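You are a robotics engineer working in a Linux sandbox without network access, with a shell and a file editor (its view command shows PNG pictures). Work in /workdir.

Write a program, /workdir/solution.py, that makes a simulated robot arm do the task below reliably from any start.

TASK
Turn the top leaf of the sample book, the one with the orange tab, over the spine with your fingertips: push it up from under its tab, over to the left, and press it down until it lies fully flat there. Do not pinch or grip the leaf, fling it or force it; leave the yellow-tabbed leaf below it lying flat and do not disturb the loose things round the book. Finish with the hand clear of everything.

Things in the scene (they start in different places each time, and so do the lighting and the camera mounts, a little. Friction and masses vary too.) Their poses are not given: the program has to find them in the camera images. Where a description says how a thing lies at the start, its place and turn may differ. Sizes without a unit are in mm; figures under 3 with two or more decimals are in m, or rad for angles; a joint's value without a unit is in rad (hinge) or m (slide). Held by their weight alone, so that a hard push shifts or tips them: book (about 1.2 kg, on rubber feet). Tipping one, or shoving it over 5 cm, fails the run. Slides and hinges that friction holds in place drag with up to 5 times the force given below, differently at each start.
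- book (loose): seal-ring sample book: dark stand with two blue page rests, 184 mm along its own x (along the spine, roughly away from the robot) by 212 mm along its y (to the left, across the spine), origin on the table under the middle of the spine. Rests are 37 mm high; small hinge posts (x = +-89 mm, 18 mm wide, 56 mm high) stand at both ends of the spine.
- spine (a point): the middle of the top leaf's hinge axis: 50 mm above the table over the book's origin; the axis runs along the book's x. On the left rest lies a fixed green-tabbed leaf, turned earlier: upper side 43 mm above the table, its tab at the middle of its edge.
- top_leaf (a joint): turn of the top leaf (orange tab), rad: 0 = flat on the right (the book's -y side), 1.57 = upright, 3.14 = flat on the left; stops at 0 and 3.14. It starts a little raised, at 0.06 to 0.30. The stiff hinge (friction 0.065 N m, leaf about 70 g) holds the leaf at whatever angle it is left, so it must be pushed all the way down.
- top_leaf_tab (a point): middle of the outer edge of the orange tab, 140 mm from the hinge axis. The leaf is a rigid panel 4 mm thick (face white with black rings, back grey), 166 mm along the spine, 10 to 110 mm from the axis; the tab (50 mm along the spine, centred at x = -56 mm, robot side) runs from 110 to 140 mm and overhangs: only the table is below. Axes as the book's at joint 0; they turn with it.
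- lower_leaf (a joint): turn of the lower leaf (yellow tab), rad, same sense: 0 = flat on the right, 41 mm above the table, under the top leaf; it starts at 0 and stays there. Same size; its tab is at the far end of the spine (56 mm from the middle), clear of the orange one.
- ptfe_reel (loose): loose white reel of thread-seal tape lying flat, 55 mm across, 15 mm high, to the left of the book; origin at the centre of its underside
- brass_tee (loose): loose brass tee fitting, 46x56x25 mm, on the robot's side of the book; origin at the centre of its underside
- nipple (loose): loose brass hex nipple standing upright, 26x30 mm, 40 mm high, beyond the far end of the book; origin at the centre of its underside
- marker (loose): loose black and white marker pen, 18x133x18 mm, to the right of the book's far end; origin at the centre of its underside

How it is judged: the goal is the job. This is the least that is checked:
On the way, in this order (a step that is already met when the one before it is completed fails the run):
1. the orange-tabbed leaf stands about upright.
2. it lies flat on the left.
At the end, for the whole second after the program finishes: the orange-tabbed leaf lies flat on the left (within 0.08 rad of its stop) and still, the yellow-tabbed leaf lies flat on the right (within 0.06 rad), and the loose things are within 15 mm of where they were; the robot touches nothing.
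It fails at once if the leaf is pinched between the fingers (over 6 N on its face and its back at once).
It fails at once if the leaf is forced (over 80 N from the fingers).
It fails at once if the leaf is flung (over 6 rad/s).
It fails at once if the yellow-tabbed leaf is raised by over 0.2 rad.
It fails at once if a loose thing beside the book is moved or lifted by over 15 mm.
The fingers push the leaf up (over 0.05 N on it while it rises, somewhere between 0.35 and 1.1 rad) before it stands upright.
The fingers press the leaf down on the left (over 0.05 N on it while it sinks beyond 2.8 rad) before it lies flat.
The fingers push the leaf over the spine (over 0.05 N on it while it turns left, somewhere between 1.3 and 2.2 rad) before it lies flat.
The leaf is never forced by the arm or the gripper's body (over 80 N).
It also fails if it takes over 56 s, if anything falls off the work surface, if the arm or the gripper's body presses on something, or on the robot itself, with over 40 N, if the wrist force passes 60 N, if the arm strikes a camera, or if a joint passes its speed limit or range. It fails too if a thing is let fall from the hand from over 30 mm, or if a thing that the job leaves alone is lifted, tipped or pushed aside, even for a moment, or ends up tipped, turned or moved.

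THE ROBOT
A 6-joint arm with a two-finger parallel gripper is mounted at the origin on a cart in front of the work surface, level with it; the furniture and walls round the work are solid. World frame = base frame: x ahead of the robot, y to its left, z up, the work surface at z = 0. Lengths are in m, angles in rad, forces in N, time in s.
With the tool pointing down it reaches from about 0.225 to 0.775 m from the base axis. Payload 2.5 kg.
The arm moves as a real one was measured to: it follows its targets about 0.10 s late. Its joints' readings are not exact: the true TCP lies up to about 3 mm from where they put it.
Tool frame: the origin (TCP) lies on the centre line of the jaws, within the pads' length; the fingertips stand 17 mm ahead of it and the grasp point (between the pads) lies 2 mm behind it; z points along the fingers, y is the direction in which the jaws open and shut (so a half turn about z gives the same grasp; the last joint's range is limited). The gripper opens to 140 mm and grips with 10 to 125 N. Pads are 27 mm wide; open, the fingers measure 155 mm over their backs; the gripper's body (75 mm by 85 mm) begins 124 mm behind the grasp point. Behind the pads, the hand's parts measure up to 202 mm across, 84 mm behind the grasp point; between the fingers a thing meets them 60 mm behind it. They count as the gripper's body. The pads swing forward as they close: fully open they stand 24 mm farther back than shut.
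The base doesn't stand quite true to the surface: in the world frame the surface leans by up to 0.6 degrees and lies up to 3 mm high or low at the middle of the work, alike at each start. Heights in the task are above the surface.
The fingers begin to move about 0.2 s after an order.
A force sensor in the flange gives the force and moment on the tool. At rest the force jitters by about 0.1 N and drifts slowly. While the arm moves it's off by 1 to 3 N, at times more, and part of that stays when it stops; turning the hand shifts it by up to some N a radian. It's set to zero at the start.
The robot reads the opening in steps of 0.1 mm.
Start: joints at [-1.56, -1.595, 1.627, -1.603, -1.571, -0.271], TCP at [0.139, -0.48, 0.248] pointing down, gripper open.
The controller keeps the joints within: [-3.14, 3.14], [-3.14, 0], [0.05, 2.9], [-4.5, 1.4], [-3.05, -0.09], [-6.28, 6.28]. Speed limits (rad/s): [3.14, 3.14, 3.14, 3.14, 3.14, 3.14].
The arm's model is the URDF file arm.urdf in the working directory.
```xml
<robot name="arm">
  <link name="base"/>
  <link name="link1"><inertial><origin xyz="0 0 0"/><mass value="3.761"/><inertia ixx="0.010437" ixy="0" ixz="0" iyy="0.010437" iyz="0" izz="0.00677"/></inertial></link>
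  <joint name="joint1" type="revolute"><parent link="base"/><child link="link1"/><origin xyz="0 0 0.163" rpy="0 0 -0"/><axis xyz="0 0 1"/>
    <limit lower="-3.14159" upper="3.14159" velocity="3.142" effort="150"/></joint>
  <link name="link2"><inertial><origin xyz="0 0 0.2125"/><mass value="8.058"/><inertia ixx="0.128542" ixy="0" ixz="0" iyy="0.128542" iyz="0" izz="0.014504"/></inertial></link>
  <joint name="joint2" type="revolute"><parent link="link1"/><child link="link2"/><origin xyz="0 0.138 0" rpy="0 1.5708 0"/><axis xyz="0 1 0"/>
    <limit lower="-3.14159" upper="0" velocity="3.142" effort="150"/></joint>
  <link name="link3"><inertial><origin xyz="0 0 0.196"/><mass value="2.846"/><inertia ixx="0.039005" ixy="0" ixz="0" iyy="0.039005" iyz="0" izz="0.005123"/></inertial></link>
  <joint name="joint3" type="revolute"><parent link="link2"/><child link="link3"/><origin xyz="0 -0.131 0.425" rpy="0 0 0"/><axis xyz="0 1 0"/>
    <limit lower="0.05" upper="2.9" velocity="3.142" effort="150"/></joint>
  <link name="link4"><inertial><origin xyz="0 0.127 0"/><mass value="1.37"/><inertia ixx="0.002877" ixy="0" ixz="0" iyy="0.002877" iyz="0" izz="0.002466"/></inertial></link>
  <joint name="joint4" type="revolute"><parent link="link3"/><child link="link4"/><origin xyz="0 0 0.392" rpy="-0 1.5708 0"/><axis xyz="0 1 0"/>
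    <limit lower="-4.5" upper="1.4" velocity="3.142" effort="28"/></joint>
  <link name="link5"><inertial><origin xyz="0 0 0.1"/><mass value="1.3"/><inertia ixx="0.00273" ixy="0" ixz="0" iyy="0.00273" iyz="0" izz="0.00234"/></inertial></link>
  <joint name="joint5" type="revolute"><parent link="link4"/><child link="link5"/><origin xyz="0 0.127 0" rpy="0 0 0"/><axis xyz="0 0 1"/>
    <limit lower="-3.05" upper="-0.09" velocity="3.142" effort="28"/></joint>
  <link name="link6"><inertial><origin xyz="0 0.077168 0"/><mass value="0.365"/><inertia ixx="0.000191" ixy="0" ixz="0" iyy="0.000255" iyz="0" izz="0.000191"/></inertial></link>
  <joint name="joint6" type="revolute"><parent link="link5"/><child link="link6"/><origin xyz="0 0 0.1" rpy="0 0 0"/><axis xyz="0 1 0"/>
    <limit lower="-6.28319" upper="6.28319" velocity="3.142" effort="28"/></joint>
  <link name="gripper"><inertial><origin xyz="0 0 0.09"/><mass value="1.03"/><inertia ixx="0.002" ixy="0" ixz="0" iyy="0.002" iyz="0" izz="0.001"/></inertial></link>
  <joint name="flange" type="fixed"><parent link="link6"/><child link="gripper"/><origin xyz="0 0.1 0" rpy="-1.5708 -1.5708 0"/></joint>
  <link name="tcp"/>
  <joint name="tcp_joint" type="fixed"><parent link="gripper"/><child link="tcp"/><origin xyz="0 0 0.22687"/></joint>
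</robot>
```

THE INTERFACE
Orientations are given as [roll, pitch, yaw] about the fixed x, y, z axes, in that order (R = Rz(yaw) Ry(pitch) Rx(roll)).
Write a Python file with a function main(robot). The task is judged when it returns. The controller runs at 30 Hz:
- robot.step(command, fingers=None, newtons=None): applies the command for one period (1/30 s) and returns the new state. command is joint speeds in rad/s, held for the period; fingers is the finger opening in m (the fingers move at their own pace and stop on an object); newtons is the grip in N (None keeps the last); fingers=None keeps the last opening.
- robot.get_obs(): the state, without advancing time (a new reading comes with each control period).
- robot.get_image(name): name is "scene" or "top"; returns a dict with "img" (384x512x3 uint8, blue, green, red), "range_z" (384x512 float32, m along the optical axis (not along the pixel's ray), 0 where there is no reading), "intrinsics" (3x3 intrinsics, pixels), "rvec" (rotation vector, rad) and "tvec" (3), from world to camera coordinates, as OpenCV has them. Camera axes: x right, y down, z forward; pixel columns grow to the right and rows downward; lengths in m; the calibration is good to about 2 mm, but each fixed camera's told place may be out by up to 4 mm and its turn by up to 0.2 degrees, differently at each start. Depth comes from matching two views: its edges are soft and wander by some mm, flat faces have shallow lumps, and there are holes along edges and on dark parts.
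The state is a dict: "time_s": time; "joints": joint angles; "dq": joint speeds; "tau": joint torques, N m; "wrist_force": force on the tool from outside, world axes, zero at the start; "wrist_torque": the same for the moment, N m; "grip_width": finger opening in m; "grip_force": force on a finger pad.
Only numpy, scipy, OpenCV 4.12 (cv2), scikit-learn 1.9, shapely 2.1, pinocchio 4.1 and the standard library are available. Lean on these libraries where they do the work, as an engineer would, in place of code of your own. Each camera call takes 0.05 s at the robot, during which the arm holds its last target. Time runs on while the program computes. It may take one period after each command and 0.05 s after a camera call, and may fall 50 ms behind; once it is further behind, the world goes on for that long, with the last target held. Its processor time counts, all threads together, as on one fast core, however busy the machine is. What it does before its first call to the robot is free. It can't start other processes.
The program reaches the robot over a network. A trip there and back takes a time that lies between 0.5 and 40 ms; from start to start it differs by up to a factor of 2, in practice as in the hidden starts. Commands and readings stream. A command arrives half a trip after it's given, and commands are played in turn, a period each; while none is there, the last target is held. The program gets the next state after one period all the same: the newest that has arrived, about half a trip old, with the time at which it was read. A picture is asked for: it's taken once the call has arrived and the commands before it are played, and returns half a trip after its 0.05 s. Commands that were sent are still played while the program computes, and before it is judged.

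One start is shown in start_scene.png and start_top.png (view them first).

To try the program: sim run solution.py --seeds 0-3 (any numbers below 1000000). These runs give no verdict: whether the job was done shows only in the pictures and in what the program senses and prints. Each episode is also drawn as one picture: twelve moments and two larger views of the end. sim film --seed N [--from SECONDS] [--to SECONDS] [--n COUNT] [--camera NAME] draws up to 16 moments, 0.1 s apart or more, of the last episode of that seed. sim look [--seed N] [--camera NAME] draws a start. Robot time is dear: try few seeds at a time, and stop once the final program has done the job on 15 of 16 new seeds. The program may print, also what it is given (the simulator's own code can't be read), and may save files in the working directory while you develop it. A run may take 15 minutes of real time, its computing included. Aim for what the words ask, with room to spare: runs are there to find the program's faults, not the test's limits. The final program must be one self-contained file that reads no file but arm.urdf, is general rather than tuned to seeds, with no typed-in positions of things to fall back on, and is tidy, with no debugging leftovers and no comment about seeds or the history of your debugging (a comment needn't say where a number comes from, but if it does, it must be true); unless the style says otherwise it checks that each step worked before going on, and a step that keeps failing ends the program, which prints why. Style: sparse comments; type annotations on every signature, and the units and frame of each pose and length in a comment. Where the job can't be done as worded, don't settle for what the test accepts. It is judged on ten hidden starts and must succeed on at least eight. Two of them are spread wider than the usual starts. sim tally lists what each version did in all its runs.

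View /workdir/start_scene.png

View /workdir/start_top.png

```bash
cd /workdir; ls -la; cat arm.urdf; sim --help; nproc; which python python3
```

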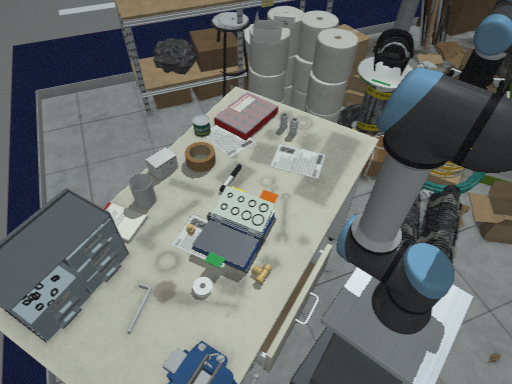

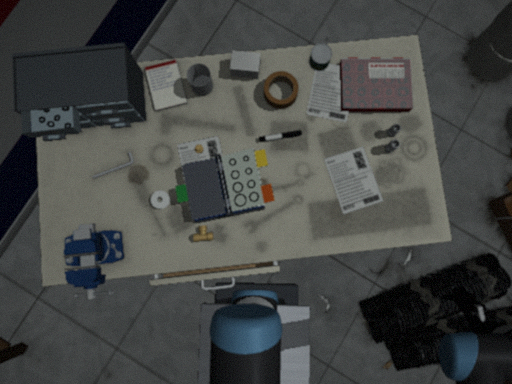

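```text
total 680
drwxr-xr-x  3 agent agent   4096 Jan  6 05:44 .
drwxr-xr-x 23 root  root    4096 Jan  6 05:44 ..
-rw-r--r--  1 agent agent   2854 Jan  1  1970 arm.urdf
drwxr-xr-x  2 agent agent   4096 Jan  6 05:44 pics
-rw-r--r--  1 agent agent 338107 Jan  1  1970 start_scene.png
-rw-r--r--  1 agent agent 339263 Jan  1  1970 start_top.png
<robot name="arm">
  <link name="base"/>
  <link name="link1"><inertial><origin xyz="0 0 0"/><mass value="3.761"/><inertia ixx="0.010437" ixy="0" ixz="0" iyy="0.010437" iyz="0" izz="0.00677"/></inertial></link>
  <joint name="joint1" type="revolute"><parent link="base"/><child link="link1"/><origin xyz="0 0 0.163" rpy="0 0 -0"/><axis xyz="0 0 1"/>
    <limit lower="-3.14159" upper="3.14159" velocity="3.142" effort="150"/></joint>
  <link name="link2"><inertial><origin xyz="0 0 0.2125"/><mass value="8.058"/><inertia ixx="0.128542" ixy="0" ixz="0" iyy="0.128542" iyz="0" izz="0.014504"/></inertial></link>
  <joint name="joint2" type="revolute"><parent link="link1"/><child link="link2"/><origin xyz="0 0.138 0" rpy="0 1.5708 0"/><axis xyz="0 1 0"/>
    <limit lower="-3.14159" upper="0" velocity="3.142" effort="150"/></joint>
  <link name="link3"><inertial><origin xyz="0 0 0.196"/><mass value="2.846"/><inertia ixx="0.039005" ixy="0" ixz="0" iyy="0.039005" iyz="0" izz="0.005123"/></inertial></link>
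  <joint name="joint3" type="revolute"><parent link="link2"/><child link="link3"/><origin xyz="0 -0.131 0.425" rpy="0 0 0"/><axis xyz="0 1 0"/>
    <limit lower="0.05" upper="2.9" velocity="3.142" effort="150"/></joint>
  <link name="link4"><inertial><origin xyz="0 0.127 0"/><mass value="1.37"/><inertia ixx="0.002877" ixy="0" ixz="0" iyy="0.002877" iyz="0" izz="0.002466"/></inertial></link>
  <joint name="joint4" type="revolute"><parent link="link3"/><child link="link4"/><origin xyz="0 0 0.392" rpy="-0 1.5708 0"/><axis xyz="0 1 0"/>
    <limit lower="-4.5" upper="1.4" velocity="3.142" effort="28"/></joint>
  <link name="link5"><inertial><origin xyz="0 0 0.1"/><mass value="1.3"/><inertia ixx="0.00273" ixy="0" ixz="0" iyy="0.00273" iyz="0" izz="0.00234"/></inertial></link>
  <joint name="joint5" type="revolute"><parent link="link4"/><child link="link5"/><origin xyz="0 0.127 0" rpy="0 0 0"/><axis xyz="0 0 1"/>
    <limit lower="-3.05" upper="-0.09" velocity="3.142" effort="28"/></joint>
  <link name="link6"><inertial><origin xyz="0 0.077168 0"/><mass value="0.365"/><inertia ixx="0.000191" ixy="0" ixz="0" iyy="0.000255" iyz="0" izz="0.000191"/></inertial></link>
  <joint name="joint6" type="revolute"><parent link="link5"/><child link="link6"/><origin xyz="0 0 0.1" rpy="0 0 0"/><axis xyz="0 1 0"/>
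    <limit lower="-6.28319" upper="6.28319" velocity="3.142" effort="28"/></joint>
  <link name="gripper"><inertial><origin xyz="0 0 0.09"/><mass value="1.03"/><inertia ixx="0.002" ixy="0" ixz="0" iyy="0.002" iyz="0" izz="0.001"/></inertial></link>
  <joint name="flange" type="fixed"><parent link="link6"/><child link="gripper"/><origin xyz="0 0.1 0" rpy="-1.5708 -1.5708 0"/></joint>
  <link name="tcp"/>
  <joint name="tcp_joint" type="fixed"><parent link="gripper"/><child link="tcp"/><origin xyz="0 0 0.22687"/></joint>
</robot>usage: sim [-h] {run,look,film,tally} ...

positional arguments:
  {run,look,film,tally}

options:
  -h, --help            show this help message and exit
4
/bin/python
/bin/python3
```

```bash
cd /workdir; sim run --help; sim look --help; sim film --help; mkdir -p data; cat > cap.py <<'E'
import numpy as np, pickle, time, os
def main(robot):
    d={'obs':robot.get_obs()}
    for n in ('scene','top'):
        d[n]=[robot.get_image(n) for _ in range(4)]
    k=len(os.listdir('data'))
    name='data/c_%d.pkl'%int(abs(d['top'][0]['tvec'][0])*1e6)
    pickle.dump(d,open(name,'wb'))
    print(name,d['obs'])
    for n in ('scene','top'): print(d[n][0]['intrinsics'],d[n][0]['rvec'],d[n][0]['tvec'])
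E
sim run cap.py --seeds 0-5; ls data pics
```

```text
usage: sim run [-h] [--seeds SEEDS] [--film] program

positional arguments:
  program

options:
  -h, --help     show this help message and exit
  --seeds SEEDS
  --film
usage: sim look [-h] [--seed SEED] [--camera CAMERA]

options:
  -h, --help       show this help message and exit
  --seed SEED
  --camera CAMERA
usage: sim film [-h] [--seed SEED] [--from START] [--to STOP] [--n N]
                [--camera CAMERA]

options:
  -h, --help       show this help message and exit
  --seed SEED
  --from START
  --to STOP
  --n N
  --camera CAMERA
seed 0: ran (1.77 s)
  peaks (forces smoothed over 0.04 s; joint_speed as a share of its limit): {'wrist_N': 0.03, 'joint_speed': 0.0}
  printed:
    data/c_9021.pkl {'time_s': 0.0, 'joints': array([-1.5603  , -1.5945  ,  1.6272  , -1.6035  , -1.5708  , -0.271308]), 'dq': array([ 0.00118718, -0.00060354, -0.00361482, -0.0012492 , -0.00217027,
           -0.0003184 ]), 'tau': array([ 9.22652779e-02, -2.25925779e+01, -2.37035428e+01, -2.63809457e+00,
            1.61475645e-03,  2.06117676e-03]), 'wrist_force': array([0., 0., 0.]), 'wrist_torque': array([-3.80336586e-05, -5.35145728e-04,  3.23715216e-04]), 'grip_force': 0.0, 'grip_width': 0.140014}
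    [[372.06888576   0.         255.0493688 ]
     [  0.         372.06888576 193.50958625]
     [  0.           0.           1.        ]] [ 0.81190175 -2.63076365  0.97471126] [0.37670623 0.27618847 0.98879378]
    [[460.47367703   0.         266.02231948]
     [  0.         460.47367703 185.85627869]
     [  0.           0.           1.        ]] [ 2.15302434 -2.14355252  0.16079401] [-0.00902111  0.5189821   1.31977981]
seed 1: ran (1.82 s)
  peaks (forces smoothed over 0.04 s; joint_speed as a share of its limit): {'wrist_N': 0.03, 'joint_speed': 0.0}
  printed:
    data/c_17588.pkl {'time_s': 0.0, 'joints': array([-1.5603  , -1.5945  ,  1.6272  , -1.6035  , -1.5708  , -0.271296]), 'dq': array([-0.00092007,  0.00088192, -0.00316538, -0.00010779,  0.00369354,
            0.00234046]), 'tau': array([ 9.33930052e-02, -2.25993973e+01, -2.37009690e+01, -2.63732227e+00,
            7.36140369e-03,  4.82380017e-03]), 'wrist_force': array([0., 0., 0.]), 'wrist_torque': array([0.00620264, 0.00413486, 0.00233722]), 'grip_force': 0.0, 'grip_width': 0.140014}
    [[372.06888576   0.         255.0493688 ]
     [  0.         372.06888576 193.50958625]
     [  0.           0.           1.        ]] [ 0.8891754  -2.60073127  0.96957864] [0.4106665  0.29433538 0.9855779 ]
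    [[460.47367703   0.         266.02231948]
     [  0.         460.47367703 185.85627869]
     [  0.           0.           1.        ]] [ 2.14340371 -2.18396331  0.14040048] [-0.01758839  0.488447    1.32892546]
seed 2: ran (1.81 s)
  peaks (forces smoothed over 0.04 s; joint_speed as a share of its limit): {'wrist_N': 0.03, 'joint_speed': 0.0}
  printed:
    data/c_4681.pkl {'time_s': 0.0, 'joints': array([-1.5603  , -1.5945  ,  1.6272  , -1.6035  , -1.5708  , -0.271296]), 'dq': array([-0.00130007, -0.00102063,  0.00137457,  0.00111849,  0.002217  ,
           -0.00255906]), 'tau': array([ 9.22839599e-02, -2.26039813e+01, -2.37037461e+01, -2.63819824e+00,
            2.08663328e-03, -3.76502032e-03]), 'wrist_force': array([0., 0., 0.]), 'wrist_torque': array([-9.52176118e-05,  9.01108557e-04,  6.79520062e-04]), 'grip_force': 0.0, 'grip_width': 0.140014}
    [[372.06888576   0.         255.0493688 ]
     [  0.         372.06888576 193.50958625]
     [  0.           0.           1.        ]] [ 0.87792305 -2.61321462  0.97342514] [0.37361472 0.29663261 0.99281351]
    [[460.47367703   0.         266.02231948]
     [  0.         460.47367703 185.85627869]
     [  0.           0.           1.        ]] [ 2.11653707 -2.17915209  0.14858282] [-0.00468141  0.50302357  1.34778835]
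seed 3: ran (1.77 s)
  peaks (forces smoothed over 0.04 s; joint_speed as a share of its limit): {'wrist_N': 0.03, 'joint_speed': 0.0}
  printed:
    data/c_11565.pkl {'time_s': 0.0, 'joints': array([-1.5603  , -1.5945  ,  1.6272  , -1.6035  , -1.5708  , -0.271296]), 'dq': array([-0.00180191,  0.00186728, -0.00022974,  0.00172508, -0.0002314 ,
           -0.00184346]), 'tau': array([ 8.79313915e-02, -2.26116830e+01, -2.37049177e+01, -2.63236390e+00,
            4.54065008e-03, -7.64758490e-04]), 'wrist_force': array([0., 0., 0.]), 'wrist_torque': array([-0.004883  ,  0.00076481,  0.00372243]), 'grip_force': 0.0, 'grip_width': 0.140014}
    [[372.06888576   0.         255.0493688 ]
     [  0.         372.06888576 193.50958625]
     [  0.           0.           1.        ]] [ 0.91384685 -2.60725924  0.97497904] [0.38305378 0.30410195 0.99774425]
    [[460.47367703   0.         266.02231948]
     [  0.         460.47367703 185.85627869]
     [  0.           0.           1.        ]] [ 2.14086752 -2.16818607  0.13544599] [-0.0115652   0.50093966  1.34729664]
seed 4: ran (1.78 s)
  peaks (forces smoothed over 0.04 s; joint_speed as a share of its limit): {'wrist_N': 0.03, 'joint_speed': 0.0}
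  printed:
    data/c_13507.pkl {'time_s': 0.0, 'joints': array([-1.5603  , -1.5945  ,  1.6272  , -1.6035  , -1.5708  , -0.271296]), 'dq': array([-0.00066967,  0.00106634, -0.00142997, -0.00134116, -0.00103587,
            0.00040646]), 'tau': array([ 9.13770277e-02, -2.26080163e+01, -2.37049409e+01, -2.63613596e+00,
           -2.56415686e-03, -2.86477032e-03]), 'wrist_force': array([0., 0., 0.]), 'wrist_torque': array([ 0.00086621, -0.00162009,  0.00758124]), 'grip_force': 0.0, 'grip_width': 0.140014}
    [[372.06888576   0.         255.0493688 ]
     [  0.         372.06888576 193.50958625]
     [  0.           0.           1.        ]] [ 0.87626104 -2.61950453  0.97450999] [0.39418624 0.29675039 1.01187273]
    [[460.47367703   0.         266.02231948]
     [  0.         460.47367703 185.85627869]
     [  0.           0.           1.        ]] [ 2.11604653 -2.18233319  0.16827596] [-0.01350724  0.52526139  1.31266457]
seed 5: ran (1.78 s)
  peaks (forces smoothed over 0.04 s; joint_speed as a share of its limit): {'wrist_N': 0.03, 'joint_speed': 0.0}
  printed:
    data/c_13135.pkl {'time_s': 0.0, 'joints': array([-1.5603  , -1.5945  ,  1.6272  , -1.6035  , -1.5708  , -0.271308]), 'dq': array([ 0.0004914 ,  0.00356075, -0.00204884, -0.00270074,  0.00130975,
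           -0.00036631]), 'tau': array([ 9.18914230e-02, -2.26175476e+01, -2.37101497e+01, -2.63373905e+00,
           -3.95991969e-03,  2.40212400e-03]), 'wrist_force': array([0., 0., 0.]), 'wrist_torque': array([-0.00729611, -0.00256612, -0.00062246]), 'grip_force': 0.0, 'grip_width': 0.140014}
    [[372.06888576   0.         255.0493688 ]
     [  0.         372.06888576 193.50958625]
     [  0.           0.           1.        ]] [ 0.87353482 -2.58162436  1.00032632] [0.41137919 0.30756223 0.98343679]
    [[460.47367703   0.         266.02231948]
     [  0.         460.47367703 185.85627869]
     [  0.           0.           1.        ]] [ 2.12524289 -2.16402067  0.16890456] [-0.01313514  0.51043734  1.34311462]
6 run
data:
c_11565.pkl
c_13135.pkl
c_13507.pkl
c_17588.pkl
c_4681.pkl
c_9021.pkl

pics:
```

```bash
cd /workdir; cd data; mv c_9021.pkl s0.pkl; mv c_17588.pkl s1.pkl; mv c_4681.pkl s2.pkl; mv c_11565.pkl s3.pkl; mv c_13507.pkl s4.pkl; mv c_13135.pkl s5.pkl; cd ..; ls pics; cat > v.py <<'E'
import numpy as np, pickle, cv2
def cloud(im):
    K=im['intrinsics'];R=cv2.Rodrigues(im['rvec'])[0];t=im['tvec'];z=im['range_z']
    v,u=np.mgrid[:384,:512]
    P=np.stack([(u-K[0,2])/K[0,0]*z,(v-K[1,2])/K[1,1]*z,z],-1)
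    return (P-t)@R
for n in('top','scene'):
  rows=[]
  for s in range(6):
    d=pickle.load(open(f'data/s{s}.pkl','rb'));im=d[n][0]
    R=cv2.Rodrigues(im['rvec'])[0];print(n,-R.T@im['tvec'])
    c=cv2.projectPoints(np.array([[.5,0.05,.04]]),im['rvec'],im['tvec'],im['intrinsics'],None)[0].ravel().astype(int)
    sl=np.s_[c[1]-75:c[1]+75,c[0]-85:c[0]+85]
    a=cv2.resize(im['img'][sl],None,fx=3,fy=3,interpolation=cv2.INTER_NEAREST)
    h=cloud(im)[...,2][sl]
    b=cv2.applyColorMap(np.clip((h+.01)/.11*255,0,255).astype(np.uint8),cv2.COLORMAP_TURBO);b[im['range_z'][sl]==0]=0
    rows.append(np.vstack([a,cv2.resize(b,None,fx=3,fy=3,interpolation=cv2.INTER_NEAREST)]))
  cv2.imwrite(f'pics/{n}.png',np.vstack([np.hstack(rows[:3]),np.hstack(rows[3:])]))
E
python v.py
```

View /workdir/pics/top.png

View /workdir/pics/scene.png

```text
top [ 3.23009046e-01 -1.02042185e-03  1.38090791e+00]
top [ 0.32525314 -0.0124735   1.37803756]
top [ 0.30982436 -0.01897212  1.40471954]
top [ 0.32529816 -0.01953494  1.40002929]
top [ 0.32702809 -0.01398299  1.37550985]
top [ 0.30087696 -0.01335934  1.40498053]
scene [0.05003866 0.56767645 0.93334901]
scene [0.06535349 0.58548894 0.93785697]
scene [0.04603546 0.5657926  0.94393697]
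scene [0.05494575 0.57702772 0.94800936]
scene [0.06166682 0.58846895 0.95772205]
scene [0.05599107 0.59407733 0.93536753]
```

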